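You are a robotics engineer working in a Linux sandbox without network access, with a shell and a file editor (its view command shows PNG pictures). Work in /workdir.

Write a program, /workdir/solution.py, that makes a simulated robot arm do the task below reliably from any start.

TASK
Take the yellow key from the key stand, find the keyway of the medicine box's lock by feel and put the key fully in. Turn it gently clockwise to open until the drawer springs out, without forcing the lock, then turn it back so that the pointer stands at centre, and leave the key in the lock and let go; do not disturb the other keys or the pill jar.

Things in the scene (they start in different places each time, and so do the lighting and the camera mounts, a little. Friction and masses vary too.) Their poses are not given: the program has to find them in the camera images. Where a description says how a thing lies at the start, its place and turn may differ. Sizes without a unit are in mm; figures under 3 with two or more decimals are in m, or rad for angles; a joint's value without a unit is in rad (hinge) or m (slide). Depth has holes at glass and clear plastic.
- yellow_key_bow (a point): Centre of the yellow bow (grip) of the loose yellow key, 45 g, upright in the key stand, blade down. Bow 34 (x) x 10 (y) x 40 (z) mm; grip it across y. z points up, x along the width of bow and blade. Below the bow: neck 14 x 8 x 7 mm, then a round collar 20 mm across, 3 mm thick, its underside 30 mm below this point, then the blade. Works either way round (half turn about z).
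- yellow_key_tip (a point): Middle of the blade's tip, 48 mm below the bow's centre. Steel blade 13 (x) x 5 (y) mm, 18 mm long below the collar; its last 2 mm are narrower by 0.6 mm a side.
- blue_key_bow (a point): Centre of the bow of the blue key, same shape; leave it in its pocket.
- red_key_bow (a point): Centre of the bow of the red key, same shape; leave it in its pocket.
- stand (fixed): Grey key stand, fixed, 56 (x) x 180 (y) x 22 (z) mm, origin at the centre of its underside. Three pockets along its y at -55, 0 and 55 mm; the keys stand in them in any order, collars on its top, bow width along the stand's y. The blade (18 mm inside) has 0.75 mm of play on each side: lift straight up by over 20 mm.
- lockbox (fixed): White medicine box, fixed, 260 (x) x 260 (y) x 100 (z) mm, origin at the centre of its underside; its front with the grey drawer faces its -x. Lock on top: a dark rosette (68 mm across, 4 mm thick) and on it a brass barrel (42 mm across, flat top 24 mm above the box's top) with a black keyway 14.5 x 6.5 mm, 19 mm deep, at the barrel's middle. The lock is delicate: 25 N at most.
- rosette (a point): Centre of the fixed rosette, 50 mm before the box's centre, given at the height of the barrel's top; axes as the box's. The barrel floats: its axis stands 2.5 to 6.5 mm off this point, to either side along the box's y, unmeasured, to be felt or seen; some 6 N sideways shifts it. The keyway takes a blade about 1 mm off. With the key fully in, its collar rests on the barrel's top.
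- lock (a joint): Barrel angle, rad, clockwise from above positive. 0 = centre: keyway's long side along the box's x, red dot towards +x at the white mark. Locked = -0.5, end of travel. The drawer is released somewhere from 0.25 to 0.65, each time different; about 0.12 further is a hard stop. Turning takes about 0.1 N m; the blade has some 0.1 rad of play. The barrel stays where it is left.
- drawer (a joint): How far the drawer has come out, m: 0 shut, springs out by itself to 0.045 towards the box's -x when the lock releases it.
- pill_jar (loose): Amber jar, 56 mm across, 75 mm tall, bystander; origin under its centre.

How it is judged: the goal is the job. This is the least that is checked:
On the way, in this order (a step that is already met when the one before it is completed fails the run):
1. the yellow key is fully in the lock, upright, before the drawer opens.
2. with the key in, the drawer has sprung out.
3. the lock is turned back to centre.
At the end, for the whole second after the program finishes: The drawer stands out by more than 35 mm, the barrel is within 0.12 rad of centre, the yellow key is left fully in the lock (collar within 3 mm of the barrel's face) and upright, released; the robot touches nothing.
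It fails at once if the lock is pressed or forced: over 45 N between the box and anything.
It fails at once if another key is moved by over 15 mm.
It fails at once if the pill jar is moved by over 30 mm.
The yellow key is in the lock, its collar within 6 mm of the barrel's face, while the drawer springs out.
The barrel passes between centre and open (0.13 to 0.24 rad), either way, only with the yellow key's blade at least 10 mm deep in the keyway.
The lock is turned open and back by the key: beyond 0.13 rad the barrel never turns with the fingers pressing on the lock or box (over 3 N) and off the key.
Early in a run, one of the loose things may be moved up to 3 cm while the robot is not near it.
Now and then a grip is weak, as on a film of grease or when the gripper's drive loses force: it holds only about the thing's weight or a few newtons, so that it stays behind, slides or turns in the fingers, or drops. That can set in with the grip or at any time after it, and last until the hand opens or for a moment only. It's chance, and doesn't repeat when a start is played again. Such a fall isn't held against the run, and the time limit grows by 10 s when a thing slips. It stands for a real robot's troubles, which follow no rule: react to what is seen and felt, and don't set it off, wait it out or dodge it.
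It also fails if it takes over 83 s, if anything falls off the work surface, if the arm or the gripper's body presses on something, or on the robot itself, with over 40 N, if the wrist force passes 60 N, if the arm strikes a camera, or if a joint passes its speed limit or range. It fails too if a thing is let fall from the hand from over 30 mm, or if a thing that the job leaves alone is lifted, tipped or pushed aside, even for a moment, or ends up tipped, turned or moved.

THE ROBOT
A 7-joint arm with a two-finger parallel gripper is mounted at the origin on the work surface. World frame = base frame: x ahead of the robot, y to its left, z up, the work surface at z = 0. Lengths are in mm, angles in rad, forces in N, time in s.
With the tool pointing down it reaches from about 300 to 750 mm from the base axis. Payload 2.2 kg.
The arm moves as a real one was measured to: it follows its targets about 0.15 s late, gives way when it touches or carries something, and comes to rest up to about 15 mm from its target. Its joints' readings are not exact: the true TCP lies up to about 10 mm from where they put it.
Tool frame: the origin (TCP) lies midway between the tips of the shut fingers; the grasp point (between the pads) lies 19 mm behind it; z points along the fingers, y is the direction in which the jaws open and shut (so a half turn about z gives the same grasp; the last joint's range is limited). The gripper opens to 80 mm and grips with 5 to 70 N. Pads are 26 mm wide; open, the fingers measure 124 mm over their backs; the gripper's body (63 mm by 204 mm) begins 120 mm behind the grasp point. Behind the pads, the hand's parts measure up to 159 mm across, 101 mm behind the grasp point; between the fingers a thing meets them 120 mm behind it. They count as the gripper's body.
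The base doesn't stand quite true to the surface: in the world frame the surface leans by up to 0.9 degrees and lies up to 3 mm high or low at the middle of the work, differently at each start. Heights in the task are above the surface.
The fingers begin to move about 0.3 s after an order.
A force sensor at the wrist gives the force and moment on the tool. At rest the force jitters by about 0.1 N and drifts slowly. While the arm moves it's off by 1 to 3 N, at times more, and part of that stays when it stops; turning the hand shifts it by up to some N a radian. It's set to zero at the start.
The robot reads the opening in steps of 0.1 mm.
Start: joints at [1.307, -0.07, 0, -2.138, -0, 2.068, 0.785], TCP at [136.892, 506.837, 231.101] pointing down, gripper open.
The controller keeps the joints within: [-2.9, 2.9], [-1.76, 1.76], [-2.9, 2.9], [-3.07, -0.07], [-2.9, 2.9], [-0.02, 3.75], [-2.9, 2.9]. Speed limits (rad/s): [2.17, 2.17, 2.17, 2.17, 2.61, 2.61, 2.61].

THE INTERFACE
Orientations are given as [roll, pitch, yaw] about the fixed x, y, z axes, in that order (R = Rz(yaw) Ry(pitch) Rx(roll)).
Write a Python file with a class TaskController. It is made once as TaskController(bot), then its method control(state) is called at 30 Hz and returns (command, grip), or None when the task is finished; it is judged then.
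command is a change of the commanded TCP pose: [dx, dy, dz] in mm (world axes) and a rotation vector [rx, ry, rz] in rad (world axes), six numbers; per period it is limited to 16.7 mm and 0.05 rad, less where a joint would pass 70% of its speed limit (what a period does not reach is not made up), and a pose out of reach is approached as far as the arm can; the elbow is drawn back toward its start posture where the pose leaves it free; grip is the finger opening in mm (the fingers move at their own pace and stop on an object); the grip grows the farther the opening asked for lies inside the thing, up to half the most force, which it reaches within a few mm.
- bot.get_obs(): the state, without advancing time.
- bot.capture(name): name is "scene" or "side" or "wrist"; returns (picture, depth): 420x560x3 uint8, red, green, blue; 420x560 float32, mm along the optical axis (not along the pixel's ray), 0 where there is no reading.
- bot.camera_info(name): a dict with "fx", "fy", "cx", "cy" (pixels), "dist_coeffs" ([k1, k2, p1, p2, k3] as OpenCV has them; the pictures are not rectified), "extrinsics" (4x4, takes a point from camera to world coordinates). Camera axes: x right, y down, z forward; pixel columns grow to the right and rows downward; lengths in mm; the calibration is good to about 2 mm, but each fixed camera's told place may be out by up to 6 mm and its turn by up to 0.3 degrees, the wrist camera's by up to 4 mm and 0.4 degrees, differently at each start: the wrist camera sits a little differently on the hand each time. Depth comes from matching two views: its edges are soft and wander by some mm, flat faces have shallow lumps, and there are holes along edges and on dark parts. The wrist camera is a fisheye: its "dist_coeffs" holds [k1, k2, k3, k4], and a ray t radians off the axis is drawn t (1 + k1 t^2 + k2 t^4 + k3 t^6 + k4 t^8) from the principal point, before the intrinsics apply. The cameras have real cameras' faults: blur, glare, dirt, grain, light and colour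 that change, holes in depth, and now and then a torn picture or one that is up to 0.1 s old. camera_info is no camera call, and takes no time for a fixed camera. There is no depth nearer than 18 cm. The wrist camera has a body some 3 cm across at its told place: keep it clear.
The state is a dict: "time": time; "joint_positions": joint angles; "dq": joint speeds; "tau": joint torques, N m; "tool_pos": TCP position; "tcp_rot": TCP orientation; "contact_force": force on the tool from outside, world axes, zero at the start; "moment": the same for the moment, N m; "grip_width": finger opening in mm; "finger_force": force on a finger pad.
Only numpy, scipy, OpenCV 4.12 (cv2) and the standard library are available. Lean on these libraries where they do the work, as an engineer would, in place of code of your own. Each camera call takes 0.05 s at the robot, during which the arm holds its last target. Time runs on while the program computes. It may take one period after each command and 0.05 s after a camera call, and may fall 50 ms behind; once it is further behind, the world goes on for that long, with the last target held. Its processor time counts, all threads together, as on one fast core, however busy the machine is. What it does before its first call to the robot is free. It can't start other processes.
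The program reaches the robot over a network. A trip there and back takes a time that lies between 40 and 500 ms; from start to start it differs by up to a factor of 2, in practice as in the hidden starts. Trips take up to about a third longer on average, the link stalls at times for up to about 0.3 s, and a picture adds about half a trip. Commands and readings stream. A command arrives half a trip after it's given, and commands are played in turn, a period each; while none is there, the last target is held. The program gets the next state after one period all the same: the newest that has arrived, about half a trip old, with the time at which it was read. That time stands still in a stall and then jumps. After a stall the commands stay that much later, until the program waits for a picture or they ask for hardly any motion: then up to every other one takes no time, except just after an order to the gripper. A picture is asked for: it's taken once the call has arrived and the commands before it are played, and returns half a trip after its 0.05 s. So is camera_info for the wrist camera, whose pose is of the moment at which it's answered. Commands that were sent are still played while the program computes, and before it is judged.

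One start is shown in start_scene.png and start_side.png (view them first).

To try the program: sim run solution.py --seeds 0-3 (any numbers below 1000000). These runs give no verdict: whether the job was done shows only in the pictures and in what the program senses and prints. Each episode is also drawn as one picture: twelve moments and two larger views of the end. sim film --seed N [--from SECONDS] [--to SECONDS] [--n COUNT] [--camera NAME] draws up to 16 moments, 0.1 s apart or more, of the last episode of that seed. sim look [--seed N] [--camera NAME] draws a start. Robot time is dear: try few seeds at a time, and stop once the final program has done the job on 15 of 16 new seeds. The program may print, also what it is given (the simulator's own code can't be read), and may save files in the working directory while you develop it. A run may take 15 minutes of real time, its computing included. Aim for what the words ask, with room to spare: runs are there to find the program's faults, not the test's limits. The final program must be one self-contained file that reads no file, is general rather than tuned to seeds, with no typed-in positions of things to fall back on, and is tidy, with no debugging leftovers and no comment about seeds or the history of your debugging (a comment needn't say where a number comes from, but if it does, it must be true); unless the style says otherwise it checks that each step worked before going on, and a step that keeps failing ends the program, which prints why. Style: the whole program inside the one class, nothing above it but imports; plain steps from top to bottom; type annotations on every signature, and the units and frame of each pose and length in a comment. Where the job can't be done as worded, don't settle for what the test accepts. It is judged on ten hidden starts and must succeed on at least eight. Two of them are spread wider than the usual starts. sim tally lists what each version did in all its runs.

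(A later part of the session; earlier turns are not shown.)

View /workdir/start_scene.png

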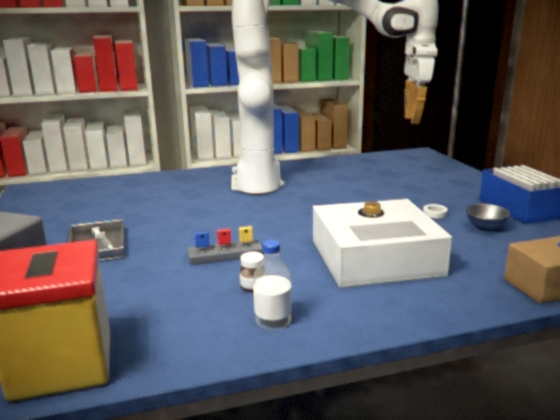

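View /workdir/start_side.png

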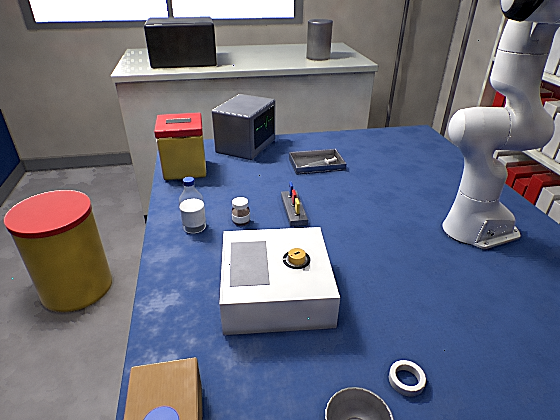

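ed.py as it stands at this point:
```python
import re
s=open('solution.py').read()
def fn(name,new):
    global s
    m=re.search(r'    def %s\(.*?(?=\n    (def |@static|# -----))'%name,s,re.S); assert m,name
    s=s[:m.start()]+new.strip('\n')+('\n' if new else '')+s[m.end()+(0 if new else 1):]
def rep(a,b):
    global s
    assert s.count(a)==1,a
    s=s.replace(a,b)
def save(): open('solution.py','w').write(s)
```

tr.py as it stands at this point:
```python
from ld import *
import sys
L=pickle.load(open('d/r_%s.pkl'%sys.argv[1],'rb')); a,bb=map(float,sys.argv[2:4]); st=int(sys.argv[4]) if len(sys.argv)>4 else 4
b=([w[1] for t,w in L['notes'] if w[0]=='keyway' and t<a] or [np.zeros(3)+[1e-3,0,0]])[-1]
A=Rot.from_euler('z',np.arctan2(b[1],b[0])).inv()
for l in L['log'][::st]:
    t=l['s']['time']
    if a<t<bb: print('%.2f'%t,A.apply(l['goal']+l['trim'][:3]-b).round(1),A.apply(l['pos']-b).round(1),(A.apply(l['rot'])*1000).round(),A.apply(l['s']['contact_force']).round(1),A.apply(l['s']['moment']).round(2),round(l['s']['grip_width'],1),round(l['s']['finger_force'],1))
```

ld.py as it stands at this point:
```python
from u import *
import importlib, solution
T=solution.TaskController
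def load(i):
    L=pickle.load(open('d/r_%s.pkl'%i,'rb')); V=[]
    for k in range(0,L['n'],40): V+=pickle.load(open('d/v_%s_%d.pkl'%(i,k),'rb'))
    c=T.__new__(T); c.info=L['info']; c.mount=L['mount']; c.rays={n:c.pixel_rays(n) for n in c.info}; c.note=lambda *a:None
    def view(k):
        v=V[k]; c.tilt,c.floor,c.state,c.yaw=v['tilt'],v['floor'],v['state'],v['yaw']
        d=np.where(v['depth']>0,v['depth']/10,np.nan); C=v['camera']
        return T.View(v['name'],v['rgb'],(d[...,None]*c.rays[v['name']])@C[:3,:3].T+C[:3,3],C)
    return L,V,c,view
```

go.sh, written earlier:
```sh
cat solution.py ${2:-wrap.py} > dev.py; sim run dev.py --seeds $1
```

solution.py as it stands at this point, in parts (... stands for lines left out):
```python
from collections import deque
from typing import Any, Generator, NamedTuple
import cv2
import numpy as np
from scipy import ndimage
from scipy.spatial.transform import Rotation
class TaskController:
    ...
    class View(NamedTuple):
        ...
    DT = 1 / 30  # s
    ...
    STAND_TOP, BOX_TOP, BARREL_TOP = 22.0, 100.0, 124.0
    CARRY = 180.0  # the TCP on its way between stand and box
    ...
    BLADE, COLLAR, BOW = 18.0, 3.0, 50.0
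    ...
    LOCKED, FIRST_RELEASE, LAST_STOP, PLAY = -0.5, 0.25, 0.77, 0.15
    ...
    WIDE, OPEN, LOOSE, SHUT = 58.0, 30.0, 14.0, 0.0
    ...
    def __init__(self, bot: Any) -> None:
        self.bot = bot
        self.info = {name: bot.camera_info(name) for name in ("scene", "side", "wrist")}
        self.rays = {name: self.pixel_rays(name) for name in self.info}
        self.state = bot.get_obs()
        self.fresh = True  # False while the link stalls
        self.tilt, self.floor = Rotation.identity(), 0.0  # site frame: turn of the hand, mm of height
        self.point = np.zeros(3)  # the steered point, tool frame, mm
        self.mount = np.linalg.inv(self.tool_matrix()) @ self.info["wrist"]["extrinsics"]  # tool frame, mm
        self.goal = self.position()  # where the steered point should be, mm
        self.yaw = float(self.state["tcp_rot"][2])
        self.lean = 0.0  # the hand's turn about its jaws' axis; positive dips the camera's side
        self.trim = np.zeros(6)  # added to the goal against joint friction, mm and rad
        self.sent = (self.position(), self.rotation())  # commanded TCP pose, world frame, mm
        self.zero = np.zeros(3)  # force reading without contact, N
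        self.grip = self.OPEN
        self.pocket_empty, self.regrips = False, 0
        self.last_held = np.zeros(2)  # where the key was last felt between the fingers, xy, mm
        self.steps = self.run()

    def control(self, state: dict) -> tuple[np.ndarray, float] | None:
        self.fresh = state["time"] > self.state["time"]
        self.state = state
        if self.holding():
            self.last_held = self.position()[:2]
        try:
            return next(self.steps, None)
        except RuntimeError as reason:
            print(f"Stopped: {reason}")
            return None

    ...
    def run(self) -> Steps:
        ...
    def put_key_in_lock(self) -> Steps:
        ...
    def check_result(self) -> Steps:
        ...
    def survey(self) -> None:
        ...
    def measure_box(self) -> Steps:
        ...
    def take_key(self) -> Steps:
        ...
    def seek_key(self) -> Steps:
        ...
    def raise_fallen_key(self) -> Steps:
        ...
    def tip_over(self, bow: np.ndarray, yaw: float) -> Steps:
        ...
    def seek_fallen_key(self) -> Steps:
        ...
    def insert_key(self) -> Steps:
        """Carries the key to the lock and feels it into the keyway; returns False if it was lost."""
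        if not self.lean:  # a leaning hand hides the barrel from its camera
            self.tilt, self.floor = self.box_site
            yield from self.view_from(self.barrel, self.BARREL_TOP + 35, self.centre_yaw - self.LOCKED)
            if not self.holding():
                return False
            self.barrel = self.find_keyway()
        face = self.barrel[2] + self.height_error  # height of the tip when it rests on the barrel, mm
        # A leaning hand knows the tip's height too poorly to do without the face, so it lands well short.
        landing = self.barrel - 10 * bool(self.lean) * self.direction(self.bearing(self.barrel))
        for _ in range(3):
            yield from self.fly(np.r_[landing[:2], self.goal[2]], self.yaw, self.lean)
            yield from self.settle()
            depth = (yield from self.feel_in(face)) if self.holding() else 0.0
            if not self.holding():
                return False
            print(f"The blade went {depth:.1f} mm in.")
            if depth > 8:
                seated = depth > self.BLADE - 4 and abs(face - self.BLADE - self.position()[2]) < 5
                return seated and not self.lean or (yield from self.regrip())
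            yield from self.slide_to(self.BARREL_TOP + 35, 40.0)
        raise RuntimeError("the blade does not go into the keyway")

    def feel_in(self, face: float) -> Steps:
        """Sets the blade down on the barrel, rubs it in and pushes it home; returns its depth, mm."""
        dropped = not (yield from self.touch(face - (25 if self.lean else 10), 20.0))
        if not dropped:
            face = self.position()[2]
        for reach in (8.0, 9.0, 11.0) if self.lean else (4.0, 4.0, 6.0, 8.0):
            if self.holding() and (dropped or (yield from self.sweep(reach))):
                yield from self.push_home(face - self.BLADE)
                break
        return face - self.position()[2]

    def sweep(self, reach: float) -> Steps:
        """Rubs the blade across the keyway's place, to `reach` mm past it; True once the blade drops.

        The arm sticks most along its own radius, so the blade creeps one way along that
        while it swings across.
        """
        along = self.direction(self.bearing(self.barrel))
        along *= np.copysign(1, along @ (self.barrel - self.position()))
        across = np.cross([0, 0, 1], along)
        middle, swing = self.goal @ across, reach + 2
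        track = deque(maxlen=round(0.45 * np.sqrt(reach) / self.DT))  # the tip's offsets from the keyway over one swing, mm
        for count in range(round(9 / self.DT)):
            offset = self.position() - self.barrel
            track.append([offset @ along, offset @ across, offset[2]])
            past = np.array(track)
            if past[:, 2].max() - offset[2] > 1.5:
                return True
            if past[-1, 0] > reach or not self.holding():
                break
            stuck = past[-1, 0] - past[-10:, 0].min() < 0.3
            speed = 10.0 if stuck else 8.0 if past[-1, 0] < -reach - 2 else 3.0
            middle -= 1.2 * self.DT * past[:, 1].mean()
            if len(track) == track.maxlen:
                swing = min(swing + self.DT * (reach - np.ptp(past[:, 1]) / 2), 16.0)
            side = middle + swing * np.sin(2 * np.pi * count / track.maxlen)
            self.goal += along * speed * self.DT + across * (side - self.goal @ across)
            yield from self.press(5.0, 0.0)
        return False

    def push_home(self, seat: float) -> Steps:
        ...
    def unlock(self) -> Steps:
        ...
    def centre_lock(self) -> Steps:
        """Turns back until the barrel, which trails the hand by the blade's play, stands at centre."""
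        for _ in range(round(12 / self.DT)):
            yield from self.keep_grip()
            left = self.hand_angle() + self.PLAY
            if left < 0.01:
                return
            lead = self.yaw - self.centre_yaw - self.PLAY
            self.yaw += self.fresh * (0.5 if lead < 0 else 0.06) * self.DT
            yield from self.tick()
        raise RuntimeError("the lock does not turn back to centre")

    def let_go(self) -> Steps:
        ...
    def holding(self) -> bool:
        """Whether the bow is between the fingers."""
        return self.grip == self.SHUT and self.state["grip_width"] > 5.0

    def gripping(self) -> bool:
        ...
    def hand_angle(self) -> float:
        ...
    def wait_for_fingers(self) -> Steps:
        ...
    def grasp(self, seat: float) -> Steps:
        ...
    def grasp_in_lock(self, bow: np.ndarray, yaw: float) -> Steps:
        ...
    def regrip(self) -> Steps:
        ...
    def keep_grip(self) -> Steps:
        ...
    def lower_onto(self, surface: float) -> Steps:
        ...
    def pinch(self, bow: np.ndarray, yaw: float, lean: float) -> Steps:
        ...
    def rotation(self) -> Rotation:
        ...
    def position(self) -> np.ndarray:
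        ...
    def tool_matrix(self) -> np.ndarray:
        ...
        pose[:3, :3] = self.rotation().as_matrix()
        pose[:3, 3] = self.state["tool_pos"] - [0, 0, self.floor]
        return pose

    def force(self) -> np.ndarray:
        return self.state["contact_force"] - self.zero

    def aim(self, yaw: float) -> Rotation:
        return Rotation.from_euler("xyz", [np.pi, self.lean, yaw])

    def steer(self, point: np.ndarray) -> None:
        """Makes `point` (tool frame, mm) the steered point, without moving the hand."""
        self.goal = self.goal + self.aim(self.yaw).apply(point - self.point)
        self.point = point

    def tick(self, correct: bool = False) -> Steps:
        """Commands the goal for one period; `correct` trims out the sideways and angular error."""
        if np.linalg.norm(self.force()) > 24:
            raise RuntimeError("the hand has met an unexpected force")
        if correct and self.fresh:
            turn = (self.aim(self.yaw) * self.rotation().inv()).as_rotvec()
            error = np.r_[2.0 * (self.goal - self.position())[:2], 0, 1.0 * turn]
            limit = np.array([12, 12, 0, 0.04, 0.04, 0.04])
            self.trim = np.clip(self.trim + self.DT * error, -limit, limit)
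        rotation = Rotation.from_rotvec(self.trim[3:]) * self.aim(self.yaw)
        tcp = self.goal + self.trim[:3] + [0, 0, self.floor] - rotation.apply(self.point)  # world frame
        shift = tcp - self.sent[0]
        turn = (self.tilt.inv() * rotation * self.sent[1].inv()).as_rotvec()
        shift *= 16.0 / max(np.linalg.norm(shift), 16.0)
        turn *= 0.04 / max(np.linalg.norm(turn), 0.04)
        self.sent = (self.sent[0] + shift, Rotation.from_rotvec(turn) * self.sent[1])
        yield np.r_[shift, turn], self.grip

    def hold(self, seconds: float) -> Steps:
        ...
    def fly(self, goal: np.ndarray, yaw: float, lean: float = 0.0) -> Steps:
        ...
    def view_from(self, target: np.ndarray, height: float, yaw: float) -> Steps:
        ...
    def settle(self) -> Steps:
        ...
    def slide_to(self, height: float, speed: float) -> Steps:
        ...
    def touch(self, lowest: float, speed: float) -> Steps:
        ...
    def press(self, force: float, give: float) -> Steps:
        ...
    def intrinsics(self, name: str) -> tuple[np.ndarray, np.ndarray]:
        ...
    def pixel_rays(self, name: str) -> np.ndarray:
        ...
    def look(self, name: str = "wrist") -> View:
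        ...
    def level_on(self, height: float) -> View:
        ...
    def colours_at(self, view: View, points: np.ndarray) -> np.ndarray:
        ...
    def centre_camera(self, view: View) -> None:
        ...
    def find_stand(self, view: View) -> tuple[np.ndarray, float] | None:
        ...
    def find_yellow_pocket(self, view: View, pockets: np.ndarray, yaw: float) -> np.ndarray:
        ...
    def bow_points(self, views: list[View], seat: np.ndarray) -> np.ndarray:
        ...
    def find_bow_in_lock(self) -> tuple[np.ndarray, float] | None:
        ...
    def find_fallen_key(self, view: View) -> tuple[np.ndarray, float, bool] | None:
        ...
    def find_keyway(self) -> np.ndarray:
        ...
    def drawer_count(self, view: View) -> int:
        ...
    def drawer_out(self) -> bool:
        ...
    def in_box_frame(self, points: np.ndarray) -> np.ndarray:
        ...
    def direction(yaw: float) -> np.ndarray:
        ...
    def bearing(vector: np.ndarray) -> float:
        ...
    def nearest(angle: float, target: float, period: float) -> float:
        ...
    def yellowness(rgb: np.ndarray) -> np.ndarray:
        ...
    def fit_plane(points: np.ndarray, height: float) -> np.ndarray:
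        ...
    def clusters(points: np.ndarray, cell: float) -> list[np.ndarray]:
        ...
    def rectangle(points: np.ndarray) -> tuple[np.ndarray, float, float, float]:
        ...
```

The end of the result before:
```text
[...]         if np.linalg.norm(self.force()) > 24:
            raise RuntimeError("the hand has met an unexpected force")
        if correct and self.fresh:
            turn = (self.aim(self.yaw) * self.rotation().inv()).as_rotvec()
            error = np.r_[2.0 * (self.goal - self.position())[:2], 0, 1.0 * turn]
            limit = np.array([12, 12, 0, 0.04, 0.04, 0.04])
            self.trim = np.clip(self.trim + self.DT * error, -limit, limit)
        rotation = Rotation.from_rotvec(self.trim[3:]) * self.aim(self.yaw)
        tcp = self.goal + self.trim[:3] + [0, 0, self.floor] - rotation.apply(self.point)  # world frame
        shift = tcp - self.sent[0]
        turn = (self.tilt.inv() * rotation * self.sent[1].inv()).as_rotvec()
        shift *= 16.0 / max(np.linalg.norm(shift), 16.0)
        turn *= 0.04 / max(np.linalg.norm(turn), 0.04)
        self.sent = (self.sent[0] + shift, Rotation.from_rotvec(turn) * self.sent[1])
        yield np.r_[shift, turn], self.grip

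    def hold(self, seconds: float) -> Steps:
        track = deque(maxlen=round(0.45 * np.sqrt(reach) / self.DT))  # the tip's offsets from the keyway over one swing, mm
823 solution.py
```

```bash
cd /workdir; python3 - <<'E'
from ed import *
rep('''        track = deque(maxlen=round(0.45 * np.sqrt(reach) / self.DT))  # the tip's offsets from the keyway over one swing, mm
''','''        period = round(0.45 * np.sqrt(reach) / self.DT)  # commands in one swing
        track = deque(maxlen=period)  # the tip's offsets from the keyway: along, across and up, mm
''')
rep("middle, swing = self.goal @ across, reach + 2","middle, swing = self.goal @ across, reach + 2  # of the commanded swing, mm")
rep("if len(track) == track.maxlen:","if len(track) == period:")
rep("count / track.maxlen","count / period")
rep("offset[2] > 1.5:","offset[2] > 1.5 or np.linalg.norm(self.force()[:2]) > 5:")
rep("True once the blade drops.","True once it drops or catches.")
rep("-reach - 2 else 3.0","-reach - 2 else 3.0  # mm/s")
rep('''                return seated and not self.lean or (yield from self.regrip())
''','''                if seated and not self.lean:
                    return True
                return (yield from self.regrip())
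''')
rep('''        for reach in (8.0, 9.0, 11.0) if self.lean else (4.0, 4.0, 6.0, 8.0):
''','''        reaches = (8.0, 9.0, 11.0) if self.lean else (4.0, 4.0, 6.0, 8.0)  # mm
        for reach in reaches:
''')
rep('''"""Sets the blade down on the barrel, rubs it in and pushes it home; returns its depth, mm."""''','''"""Sets the blade down at the height `face`, rubs it in and pushes it home; returns its depth, mm."""''')
rep('''            left = self.hand_angle() + self.PLAY
            if left < 0.01:
                return
            lead = self.yaw - self.centre_yaw - self.PLAY
            self.yaw += self.fresh * (0.5 if lead < 0 else 0.06) * self.DT
''','''            if self.hand_angle() + self.PLAY < 0.01:
                return
            early = self.yaw < self.centre_yaw + self.PLAY
            self.yaw += self.fresh * (0.5 if early else 0.06) * self.DT
''')
rep("1.0 * turn]","turn]  # mm/s and rad/s")
rep('''    def aim(self, yaw: float) -> Rotation:
''','''    def aim(self, yaw: float) -> Rotation:
        """The hand's wanted orientation at `yaw`, pointing down but for its lean."""
''')
save()
E
cp wrap.py wrap5.py; cat >> wrap5.py <<'E'
_W=TaskController
class TaskController(_W):
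    "fault injection: weak grip from the carry until the hand opens"
    weak=None
    def insert_key(s):
        if s.weak is None: s.weak=True
        return (yield from super().insert_key())
    def control(s,state):
        r=super().control(state)
        if r and r[1]>0 and s.weak: s.weak=False; print('weak ended',state['time'],state['grip_width'],state['finger_force'])
        return (r[0],10.2) if r and s.weak else r
E
sh go.sh 21-23 wrap5.py
```

```text
seed 21: ran (28.37 s, 0.16 s of it while the program computed)
  peaks (forces smoothed over 0.04 s; joint_speed as a share of its limit): {'wrist_N': 8.08, 'joint_speed': 0.52}
  printed:
    id 754819
    The blade went 20.5 mm in.
    Taking the key in the lock afresh.
    weak ended 23.25 10.206 2.1347049542237073
    Stopped: the key has come out of the lock
seed 22: ran (27.76 s, 0.28 s of it while the program computed)
  peaks (forces smoothed over 0.04 s; joint_speed as a share of its limit): {'wrist_N': 10.65, 'joint_speed': 0.6}
  printed:
    id 754288
    The blade went 20.4 mm in.
    Taking the key in the lock afresh.
    weak ended 22.9167 10.206 2.3956302572878485
    Stopped: the key has come out of the lock
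seed 23: ran (28.79 s, 0.31 s of it while the program computed)
  peaks (forces smoothed over 0.04 s; joint_speed as a share of its limit): {'wrist_N': 7.53, 'joint_speed': 0.53}
  printed:
    id 733639
    The blade went 20.8 mm in.
    Taking the key in the lock afresh.
    weak ended 23.8417 10.206 2.1164100081659853
    Stopped: the key has come out of the lock
seed 21 drawn, picture: /workdir/pics/film_40_21.png
seed 22 drawn, picture: /workdir/pics/film_40_22.png
seed 23 drawn, picture: /workdir/pics/film_40_23.png
3 run
```

```bash
cd /workdir; sim film --seed 22 --from 16 --to 25 --n 12 --camera side; python3 tr.py 754288 15 23.5 5; python3 -c "
from ld import *
o=[]
for i in ['754819','754288','733639']:
  L,V,c,view=load(i); ks=[k for k,v in enumerate(V) if v['name']=='wrist']; print([round(V[k]['state']['time'],1) for k in ks])
  o.append(np.hstack([cv2.resize(V[k]['rgb'][165:255,235:325,::-1],None,fx=4,fy=4,interpolation=cv2.INTER_CUBIC) for k in (ks[-5],ks[-1])]))
cv2.imwrite('m.png',np.vstack(o))"
```

View /workdir/m.png

```text
picture: /workdir/pics/part_3_22.png
15.14 [555.7 -99.3 159. ] [ 586.6 -142.4  153.2] [  -4.   -7. -252.] [ 0.8 -0.2 -1.1] [-0.15 -0.06  0.02] 10.2 0.0
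15.30 [538.9 -70.8 159. ] [ 574.8 -120.2  154.2] [ -10.  -15. -311.] [ 0.5  0.4 -0.1] [-0.14 -0.06  0.02] 10.2 0.0
15.47 [521.  -40.4 159. ] [555.6 -90.3 155.8] [ -16.  -27. -338.] [-0.1 -0.2  0.5] [-0.12 -0.04  0.03] 10.2 0.0
15.64 [502.9  -9.7 159. ] [535.8 -59.8 156.4] [ -19.  -35. -352.] [-0.7 -0.2  0.2] [-0.1  -0.03  0.02] 10.2 0.0
15.81 [485.8  19.3 159. ] [517.  -28.8 156.3] [ -16.  -36. -347.] [ 0.6  0.2 -0.9] [-0.07 -0.03  0.01] 10.2 0.0
15.97 [470.7  44.9 159. ] [498.4   0.8 156.5] [  -9.  -36. -324.] [ 0.2 -0.2 -0.6] [-0.04 -0.02  0.01] 10.2 0.0
16.14 [458.6  65.5 159. ] [481.   27.6 156.9] [   1.  -35. -282.] [-2.   0.4  0.6] [-0.    0.    0.01] 10.2 0.0
16.31 [450.5  79.1 159. ] [466.   51.2 157.3] [   6.  -32. -219.] [-0.  -0.7  0.5] [0.04 0.03 0.01] 10.2 0.0
16.47 [447.6  84.  159. ] [455.   68.2 157.6] [   9.  -29. -141.] [-1.6 -0.  -0.2] [0.07 0.05 0.  ] 10.2 0.0
16.64 [447.6  84.  159. ] [447.5  79.1 158. ] [ 12. -25. -63.] [-0.6  0.7 -0.1] [ 0.1   0.07 -0.  ] 10.2 0.0
16.81 [447.6  84.  159. ] [445.6  81.1 158.3] [ 13. -22. -34.] [-0.2  0.2  0.3] [0.03 0.04 0.01] 10.2 0.0
17.42 [452.1  87.  159. ] [445.7  81.3 158.3] [ 10. -22. -24.] [-0.3 -0.   0.1] [0.03 0.03 0.01] 10.2 0.0
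17.58 [472.2 100.7 159. ] [446.3  81.8 158.4] [ 10. -20. -24.] [-0.2 -0.4 -0.2] [-0.01  0.06  0.01] 10.2 0.0
17.75 [494.  115.5 159. ] [453.8  89.8 160.9] [  5.  -3. -23.] [-0.5 -1.4  0.3] [-0.04  0.15  0.  ] 10.2 0.0
17.92 [501.5 120.7 159. ] [473.1 107.4 164.5] [ -7.   8. -20.] [-0.1 -0.5  1.6] [0.04 0.11 0.01] 10.2 0.0
18.08 [501.5 120.7 159. ] [492.9 121.  161.3] [-14.   6. -19.] [-0.4  1.2  0.1] [ 0.08 -0.04  0.02] 10.2 0.0
18.25 [501.5 120.7 159. ] [498.9 123.1 155.9] [-15.  -2. -18.] [-0.1  0.1 -0.4] [-0.    0.03  0.01] 10.2 0.0
18.42 [501.5 120.7 159. ] [499.7 122.8 156.3] [-15.  -1. -17.] [-0.2  0.1  0.3] [-0.02  0.06  0.01] 10.2 0.0
18.58 [501.6 120.5 158.3] [499.8 123.3 156.5] [-15.  -1. -18.] [0.  0.1 0.2] [-0.01  0.06  0.  ] 10.2 0.0
18.75 [502.2 119.7 155. ] [499.8 123.2 156.5] [-15.  -1. -18.] [0.  0.  0.1] [-0.01  0.06 -0.  ] 10.2 0.0
18.90 [502.7 118.9 151.7] [500.  122.7 156.5] [-14.  -1. -16.] [-0. -0. -0.] [-0.02  0.07  0.  ] 10.2 0.0
19.08 [502.9 118.8 151. ] [499.8 121.6 155.4] [-10.  -2. -13.] [-0.2 -0.2  0.4] [-0.01  0.06  0.01] 10.2 0.0
19.25 [503.6 118.7 147.7] [499.2 121.  153.1] [ -8.  -6. -12.] [-0.4 -0.  -0.1] [-0.    0.06  0.02] 10.2 0.0
19.42 [504.4 118.7 144.3] [498.9 120.6 152. ] [ -7.  -8. -11.] [-0.3  0.1 -0. ] [0.01 0.06 0.01] 10.2 0.0
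19.58 [505.4 118.8 141. ] [498.4 120.2 150.4] [ -5. -11.  -9.] [-0.6  0.4  0.4] [0.01 0.05 0.01] 10.2 0.0
19.75 [506.6 119.  137.7] [498.  119.9 147. ] [ -3. -15.  -7.] [-0.5  0.3  0.3] [0.01 0.05 0.02] 10.2 0.0
19.92 [507.5 119.2 134.3] [499.1 120.  143.4] [ -1. -15.  -5.] [-0.1  0.1  0.1] [0.01 0.04 0.01] 10.2 0.0
20.08 [508.  119.4 131. ] [500.6 120.3 140.2] [ -0. -14.  -4.] [-0.3 -0.1 -0.1] [0.01 0.04 0.01] 10.2 0.0
20.25 [508.1 119.5 127.7] [502.  120.6 137.1] [  0. -12.  -3.] [-0.4  0.   0.5] [0.02 0.05 0.01] 10.2 0.0
20.42 [507.7 119.5 124.3] [502.9 120.9 133.6] [  1. -10.  -2.] [-0.4  0.4  0. ] [0.02 0.05 0.  ] 10.2 0.0
20.58 [507.2 119.4 121. ] [503.1 120.9 130.2] [ 1. -9. -1.] [-0.1 -0.   0.1] [0.02 0.05 0.01] 10.2 0.0
20.71 [506.8 119.3 118.3] [503.  120.9 127.7] [ 1. -7. -1.] [-0.1  0.2 -0. ] [0.02 0.05 0.01] 10.2 0.0
20.92 [506.6 119.3 116.3] [502.4 120.8 123.5] [ 1. -5. -0.] [-0.2  0.1  0.1] [0.02 0.05 0.  ] 10.2 0.0
21.08 [506.4 119.3 113. ] [501.8 120.7 120.3] [ 1. -4.  0.] [-0.3 -0.1 -0.4] [0.02 0.07 0.01] 10.2 0.0
21.25 [506.3 119.3 109.7] [501.8 120.7 118.8] [ 1. -3.  0.] [-0.2  0.1  0.3] [0.03 0.05 0.01] 10.2 0.0
21.42 [506.3 119.3 106.3] [501.4 120.6 116. ] [ 1. -2.  0.] [-0.4  0.3  0.1] [0.02 0.07 0.01] 10.2 0.0
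21.58 [506.2 119.2 103. ] [501.2 120.6 112.3] [ 1. -1.  0.] [-0.1 -0.1  0. ] [0.02 0.07 0.01] 10.2 0.0
21.74 [506.1 119.2  99.7] [501.2 120.6 109. ] [ 0. -1.  0.] [-0.1  0.1  0.4] [0.03 0.06 0.  ] 10.2 0.0
21.92 [506.2 119.1  96.3] [501.3 120.6 105.7] [ 0. -1.  0.] [ 0.2 -0.1  0.2] [0.02 0.07 0.01] 10.2 0.0
22.08 [505.6 119.   94.6] [501.3 120.6 104.1] [ 1. -0.  0.] [-1.9 -0.3  5.8] [-0.1   0.63  0.  ] 10.2 2.8
22.24 [504.6 118.8  95.1] [501.3 120.5 104. ] [ 1. -0.  1.] [-2.  -0.1  7.2] [-0.07  0.66  0.01] 10.2 3.5
22.42 [503.3 118.6  98.2] [501.3 120.5 103.8] [1. 0. 1.] [-2.5 -0.4  9.5] [-0.11  0.83  0.01] 10.2 4.7
22.58 [502.  118.3 101.5] [501.3 120.5 103.7] [1. 0. 1.] [-2.7 -0.3 10.4] [-0.14  0.88  0.  ] 10.2 5.2
22.75 [500.7 118.1 104.7] [501.4 120.6 103.9] [1. 1. 1.] [-2.5 -0.5  8.3] [-0.16  0.83  0.01] 10.2 4.1
22.92 [499.8 117.9 106.4] [501.  120.5 104.6] [1. 2. 1.] [-1.2 -0.2  5. ] [-0.07  0.38  0.02] 10.2 2.4
23.37 [499.8 117.9 106.4] [500.4 120.5 104.6] [1. 2. 0.] [0.3 0.1 0.8] [ 0.04 -0.03  0.01] 10.2 0.3
[3.7, 3.8, 4.0, 6.7, 6.9, 8.7, 8.8, 9.0, 17.6, 17.7, 17.9, 26.7, 26.9, 27.0]
[3.6, 3.7, 3.9, 7.2, 7.5, 8.9, 9.0, 9.1, 17.1, 17.2, 17.4, 26.2, 26.3, 26.4]
[3.6, 3.8, 3.9, 6.6, 6.8, 8.9, 9.1, 9.2, 18.1, 18.3, 18.4, 27.2, 27.3, 27.4]
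```

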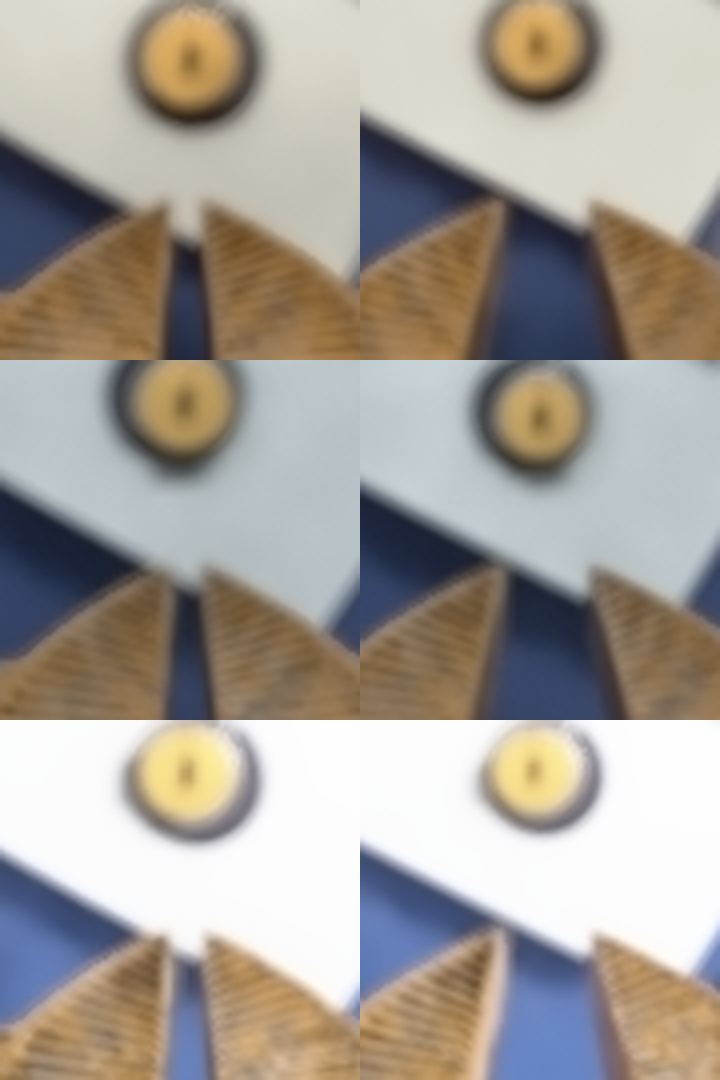

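```bash
cd /workdir; python3 - <<'E'
from ed import *
rep('''        if self.holding():
            self.last_held = self.position()[:2]
''','''        self.pad_forces.append(state["finger_force"])
        if self.holding():
            self.last_held = self.position()[:2]
''')
rep('''        self.pocket_empty, self.regrips''','''        self.pad_forces = deque([0.0], maxlen=10)  # the latest readings, N
        self.pocket_empty, self.regrips''')
rep('''self.state["grip_width"] > 5.0
''','''self.state["grip_width"] > 5.0 and max(self.pad_forces) > 0.05
''')
save()
E
sed -i 's/(r\[0\],10.2)/(r[0],9.85)/' wrap5.py; sh go.sh 21-23 wrap5.py
```

```text
seed 21: ran (45.44 s, 0.11 s of it while the program computed)
  peaks (forces smoothed over 0.04 s; joint_speed as a share of its limit): {'wrist_N': 8.37, 'joint_speed': 0.52}
  printed:
    id 754819
    The blade went 18.0 mm in.
    Taking the key in the lock afresh.
    weak ended 23.2917 9.953999999999999 3.3685702417278662
    Stopped turning at 0.55 rad: the drawer is out.
    Seen from above: collar -0.8 mm up, bow at -0.05 rad, drawer out: True.
    Done.
seed 22: ran (43.97 s)
  peaks (forces smoothed over 0.04 s; joint_speed as a share of its limit): {'wrist_N': 9.52, 'joint_speed': 0.58}
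  printed:
    id 754288
    The blade went 15.7 mm in.
    Taking the key in the lock afresh.
    weak ended 24.1417 9.953999999999999 4.3955965811619535
    Stopped turning at 0.33 rad: the drawer is out.
    Seen from above: collar -0.4 mm up, bow at -0.11 rad, drawer out: True.
    Done.
seed 23: ran (47.91 s, 0.28 s of it while the program computed)
  peaks (forces smoothed over 0.04 s; joint_speed as a share of its limit): {'wrist_N': 7.59, 'joint_speed': 0.53}
  printed:
    id 733639
    The blade went 17.8 mm in.
    Taking the key in the lock afresh.
    weak ended 23.7833 9.828 3.9849052247882355
    Stopped turning at 0.63 rad: the drawer is out.
    Seen from above: collar -0.7 mm up, bow at 0.01 rad, drawer out: True.
    Done.
seed 21 drawn, picture: /workdir/pics/film_43_21.png
seed 22 drawn, picture: /workdir/pics/film_43_22.png
seed 23 drawn, picture: /workdir/pics/film_43_23.png
3 run
```

```bash
cd /workdir; sim run solution.py --seeds 100-107
```

```text
seed 100: ran (35.9 s, 0.28 s of it while the program computed)
  peaks (forces smoothed over 0.04 s; joint_speed as a share of its limit): {'wrist_N': 6.78, 'joint_speed': 0.54}
  printed:
    The blade went 18.2 mm in.
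    Stopped turning at 0.64 rad: the drawer is out.
    Seen from above: collar -0.1 mm up, bow at -0.07 rad, drawer out: True.
    Done.
seed 101: ran (34.6 s, 0.08 s of it while the program computed)
  peaks (forces smoothed over 0.04 s; joint_speed as a share of its limit): {'wrist_N': 6.86, 'joint_speed': 0.58}
  printed:
    The blade went 16.1 mm in.
    Stopped turning at 0.36 rad: the drawer is out.
    Seen from above: collar -0.2 mm up, bow at -0.15 rad, drawer out: True.
    Done.
seed 102: ran (42.09 s, 0.32 s of it while the program computed)
  peaks (forces smoothed over 0.04 s; joint_speed as a share of its limit): {'wrist_N': 8.79, 'joint_speed': 0.57}
  printed:
    The grip is not firm; opening and gripping again.
    The blade went 17.8 mm in.
    Stopped turning at 0.60 rad: the drawer is out.
    Seen from above: collar -0.2 mm up, bow at -0.02 rad, drawer out: True.
    Done.
seed 103: ran (37.08 s, 0.09 s of it while the program computed)
  peaks (forces smoothed over 0.04 s; joint_speed as a share of its limit): {'wrist_N': 8.22, 'joint_speed': 0.5}
  printed:
    The blade went 17.6 mm in.
    Stopped turning at 0.55 rad: the drawer is out.
    Seen from above: collar -0.1 mm up, bow at -0.08 rad, drawer out: True.
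    Done.
seed 104: ran (35.39 s)
  peaks (forces smoothed over 0.04 s; joint_speed as a share of its limit): {'wrist_N': 9.91, 'joint_speed': 0.54}
  printed:
    The blade went 18.0 mm in.
    Stopped turning at 0.56 rad: the drawer is out.
    Seen from above: collar -0.1 mm up, bow at -0.15 rad, drawer out: True.
    Done.
seed 105: ran (37.29 s)
  peaks (forces smoothed over 0.04 s; joint_speed as a share of its limit): {'wrist_N': 11.4, 'joint_speed': 0.53}
  printed:
    The blade went 17.7 mm in.
    Stopped turning at 0.55 rad: the drawer is out.
    Seen from above: collar -0.4 mm up, bow at -0.11 rad, drawer out: True.
    Done.
seed 106: ran (38.09 s, 0.26 s of it while the program computed)
  peaks (forces smoothed over 0.04 s; joint_speed as a share of its limit): {'wrist_N': 9.26, 'joint_speed': 0.53}
  printed:
    The blade went 18.0 mm in.
    Stopped turning at 0.34 rad: the drawer is out.
    Seen from above: collar -0.0 mm up, bow at -0.10 rad, drawer out: True.
    Done.
seed 107: ran (38.16 s, 0.28 s of it while the program computed)
  peaks (forces smoothed over 0.04 s; joint_speed as a share of its limit): {'wrist_N': 6.55, 'joint_speed': 0.57}
  printed:
    The blade went 17.8 mm in.
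    Stopped turning at 0.57 rad: the drawer is out.
    Seen from above: collar -0.3 mm up, bow at -0.06 rad, drawer out: True.
    Done.
seed 100 drawn, picture: /workdir/pics/film_51_100.png
seed 101 drawn, picture: /workdir/pics/film_51_101.png
seed 102 drawn, picture: /workdir/pics/film_51_102.png
seed 103 drawn, picture: /workdir/pics/film_51_103.png
seed 104 drawn, picture: /workdir/pics/film_51_104.png
seed 105 drawn, picture: /workdir/pics/film_51_105.png
seed 106 drawn, picture: /workdir/pics/film_51_106.png
seed 107 drawn, picture: /workdir/pics/film_51_107.png
8 run
```

```bash
cd /workdir; sim run solution.py --seeds 108-115; python3 -c "
import cv2,glob,numpy as np
o=[]
for s in range(100,116):
    f=sorted(glob.glob('pics/film_*_%d.png'%s))[-1]; im=cv2.imread(f)[675:,600:][110:400,110:500].copy(); cv2.putText(im,str(s),(5,20),0,.7,(0,255,255),2); o.append(im)
cv2.imwrite('m.png',np.vstack([np.hstack(o[i:i+4]) for i in range(0,16,4)]))"
```

View /workdir/m.png

```text
seed 108: ran (36.05 s, 0.14 s of it while the program computed)
  peaks (forces smoothed over 0.04 s; joint_speed as a share of its limit): {'wrist_N': 6.92, 'joint_speed': 0.55}
  printed:
    The blade went 17.7 mm in.
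    Stopped turning at 0.29 rad: the drawer is out.
    Seen from above: collar 0.1 mm up, bow at -0.08 rad, drawer out: True.
    Done.
seed 109: ran (38.76 s, 0.29 s of it while the program computed)
  peaks (forces smoothed over 0.04 s; joint_speed as a share of its limit): {'wrist_N': 9.94, 'joint_speed': 0.6}
  printed:
    The blade went 17.6 mm in.
    Stopped turning at 0.55 rad: the drawer is out.
    Seen from above: collar -0.5 mm up, bow at -0.11 rad, drawer out: True.
    Done.
seed 110: ran (37.97 s, 0.21 s of it while the program computed)
  peaks (forces smoothed over 0.04 s; joint_speed as a share of its limit): {'wrist_N': 9.11, 'joint_speed': 0.59}
  printed:
    The blade went 15.7 mm in.
    Stopped turning at 0.52 rad: the drawer is out.
    Seen from above: collar 0.2 mm up, bow at -0.12 rad, drawer out: True.
    Done.
seed 111: ran (35.83 s, 0.27 s of it while the program computed)
  peaks (forces smoothed over 0.04 s; joint_speed as a share of its limit): {'wrist_N': 8.18, 'joint_speed': 0.64}
  printed:
    The blade went 17.6 mm in.
    Stopped turning at 0.57 rad: the drawer is out.
    Seen from above: collar -0.3 mm up, bow at -0.06 rad, drawer out: True.
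    Done.
seed 112: ran (35.12 s, 0.3 s of it while the program computed)
  peaks (forces smoothed over 0.04 s; joint_speed as a share of its limit): {'wrist_N': 9.09, 'joint_speed': 0.54}
  printed:
    The blade went 17.6 mm in.
    Stopped turning at 0.35 rad: the drawer is out.
    Seen from above: collar -0.2 mm up, bow at -0.15 rad, drawer out: True.
    Done.
seed 113: ran (41.28 s, 0.15 s of it while the program computed)
  peaks (forces smoothed over 0.04 s; joint_speed as a share of its limit): {'wrist_N': 6.68, 'joint_speed': 0.55}
  printed:
    The grip is not firm; opening and gripping again.
    The blade went 17.8 mm in.
    Stopped turning at 0.58 rad: the drawer is out.
    Seen from above: collar -0.2 mm up, bow at -0.12 rad, drawer out: True.
    Done.
seed 114: ran (35.98 s)
  peaks (forces smoothed over 0.04 s; joint_speed as a share of its limit): {'wrist_N': 7.39, 'joint_speed': 0.64}
  printed:
    The blade went 18.1 mm in.
    Stopped turning at 0.56 rad: the drawer is out.
    Seen from above: collar 0.2 mm up, bow at -0.13 rad, drawer out: True.
    Done.
seed 115: ran (36.24 s, 0.09 s of it while the program computed)
  peaks (forces smoothed over 0.04 s; joint_speed as a share of its limit): {'wrist_N': 10.11, 'joint_speed': 0.59}
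  printed:
    The blade went 17.5 mm in.
    Stopped turning at 0.58 rad: the drawer is out.
    Seen from above: collar -0.2 mm up, bow at -0.17 rad, drawer out: True.
    Done.
seed 108 drawn, picture: /workdir/pics/film_59_108.png
seed 109 drawn, picture: /workdir/pics/film_59_109.png
seed 110 drawn, picture: /workdir/pics/film_59_110.png
seed 111 drawn, picture: /workdir/pics/film_59_111.png
seed 112 drawn, picture: /workdir/pics/film_59_112.png
seed 113 drawn, picture: /workdir/pics/film_59_113.png
seed 114 drawn, picture: /workdir/pics/film_59_114.png
seed 115 drawn, picture: /workdir/pics/film_59_115.png
8 run
```

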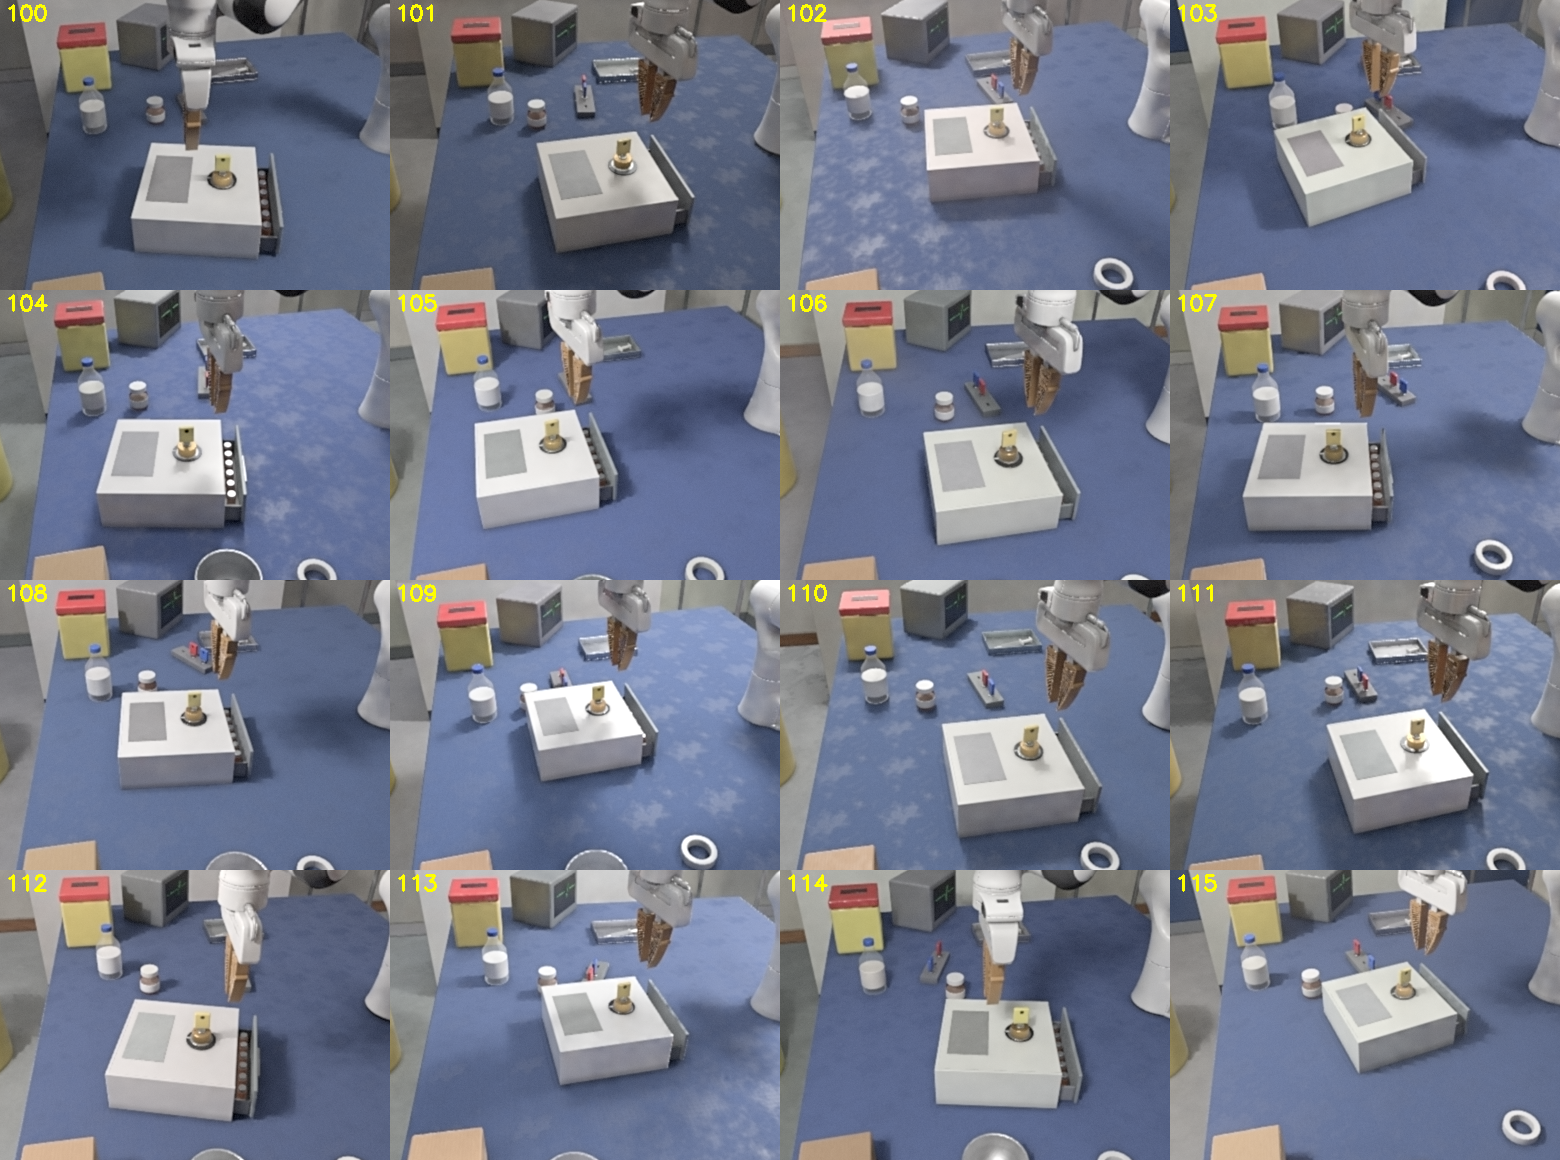

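```bash
cd /workdir; rm -rf d __pycache__ e0.py e1.py t[1-7].py tr.py u.py ld.py ed.py v3.py wrap*.py dev.py go.sh m.png m2.png; ls; sim tally | tail -25; grep -n -i -e 'seed' -e 'note(' -e 'open(' solution.py; awk 'length>120' solution.py
```

```text
pics
solution.py
start_scene.png
start_side.png
versions 1-5: 14 runs
version 6, dev.py: 4 runs, on seeds 6-9; peak wrist force 11 N, highest fall 0 mm, largest shift of a thing to be left alone 0 mm
version 7, dev.py: 3 runs, on seeds 10-12; peak wrist force 11 N, highest fall 0 mm, largest shift of a thing to be left alone 0 mm
version 8, dev.py: 2 runs, on seeds 13-14; peak wrist force 11 N, highest fall 143 mm, largest shift of a thing to be left alone 0 mm
version 9, dev.py: 3 runs, on seeds 13-15; peak wrist force 9 N, highest fall 57 mm, largest shift of a thing to be left alone 0 mm
version 10, dev.py: 3 runs, on seeds 13,15-16; peak wrist force 9 N, highest fall 219 mm, largest shift of a thing to be left alone 0 mm
version 11, dev.py: 2 runs, on seeds 17-18; peak wrist force 4 N, highest fall 0 mm, largest shift of a thing to be left alone 0 mm
version 12, dev.py: 2 runs, on seeds 19-20; peak wrist force 11 N, highest fall 118 mm, largest shift of a thing to be left alone 0 mm
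version 13, dev.py: 2 runs, on seeds 17-18; peak wrist force 16 N, highest fall 1 mm, largest shift of a thing to be left alone 0 mm
version 14, dev.py: 2 runs, on seeds 19-20; peak wrist force 11 N, highest fall 137 mm, largest shift of a thing to be left alone 0 mm
version 15, dev.py: 3 runs, on seeds 21-23; peak wrist force 11 N, highest fall 108 mm, largest shift of a thing to be left alone 0 mm
version 16, dev.py: 3 runs, on seeds 21-23; peak wrist force 10 N, highest fall 0 mm, largest shift of a thing to be left alone 0 mm
version 17, solution.py as it stands: 16 runs, on seeds 100-115; peak wrist force 11 N, highest fall 0 mm, largest shift of a thing to be left alone 0 mm
```

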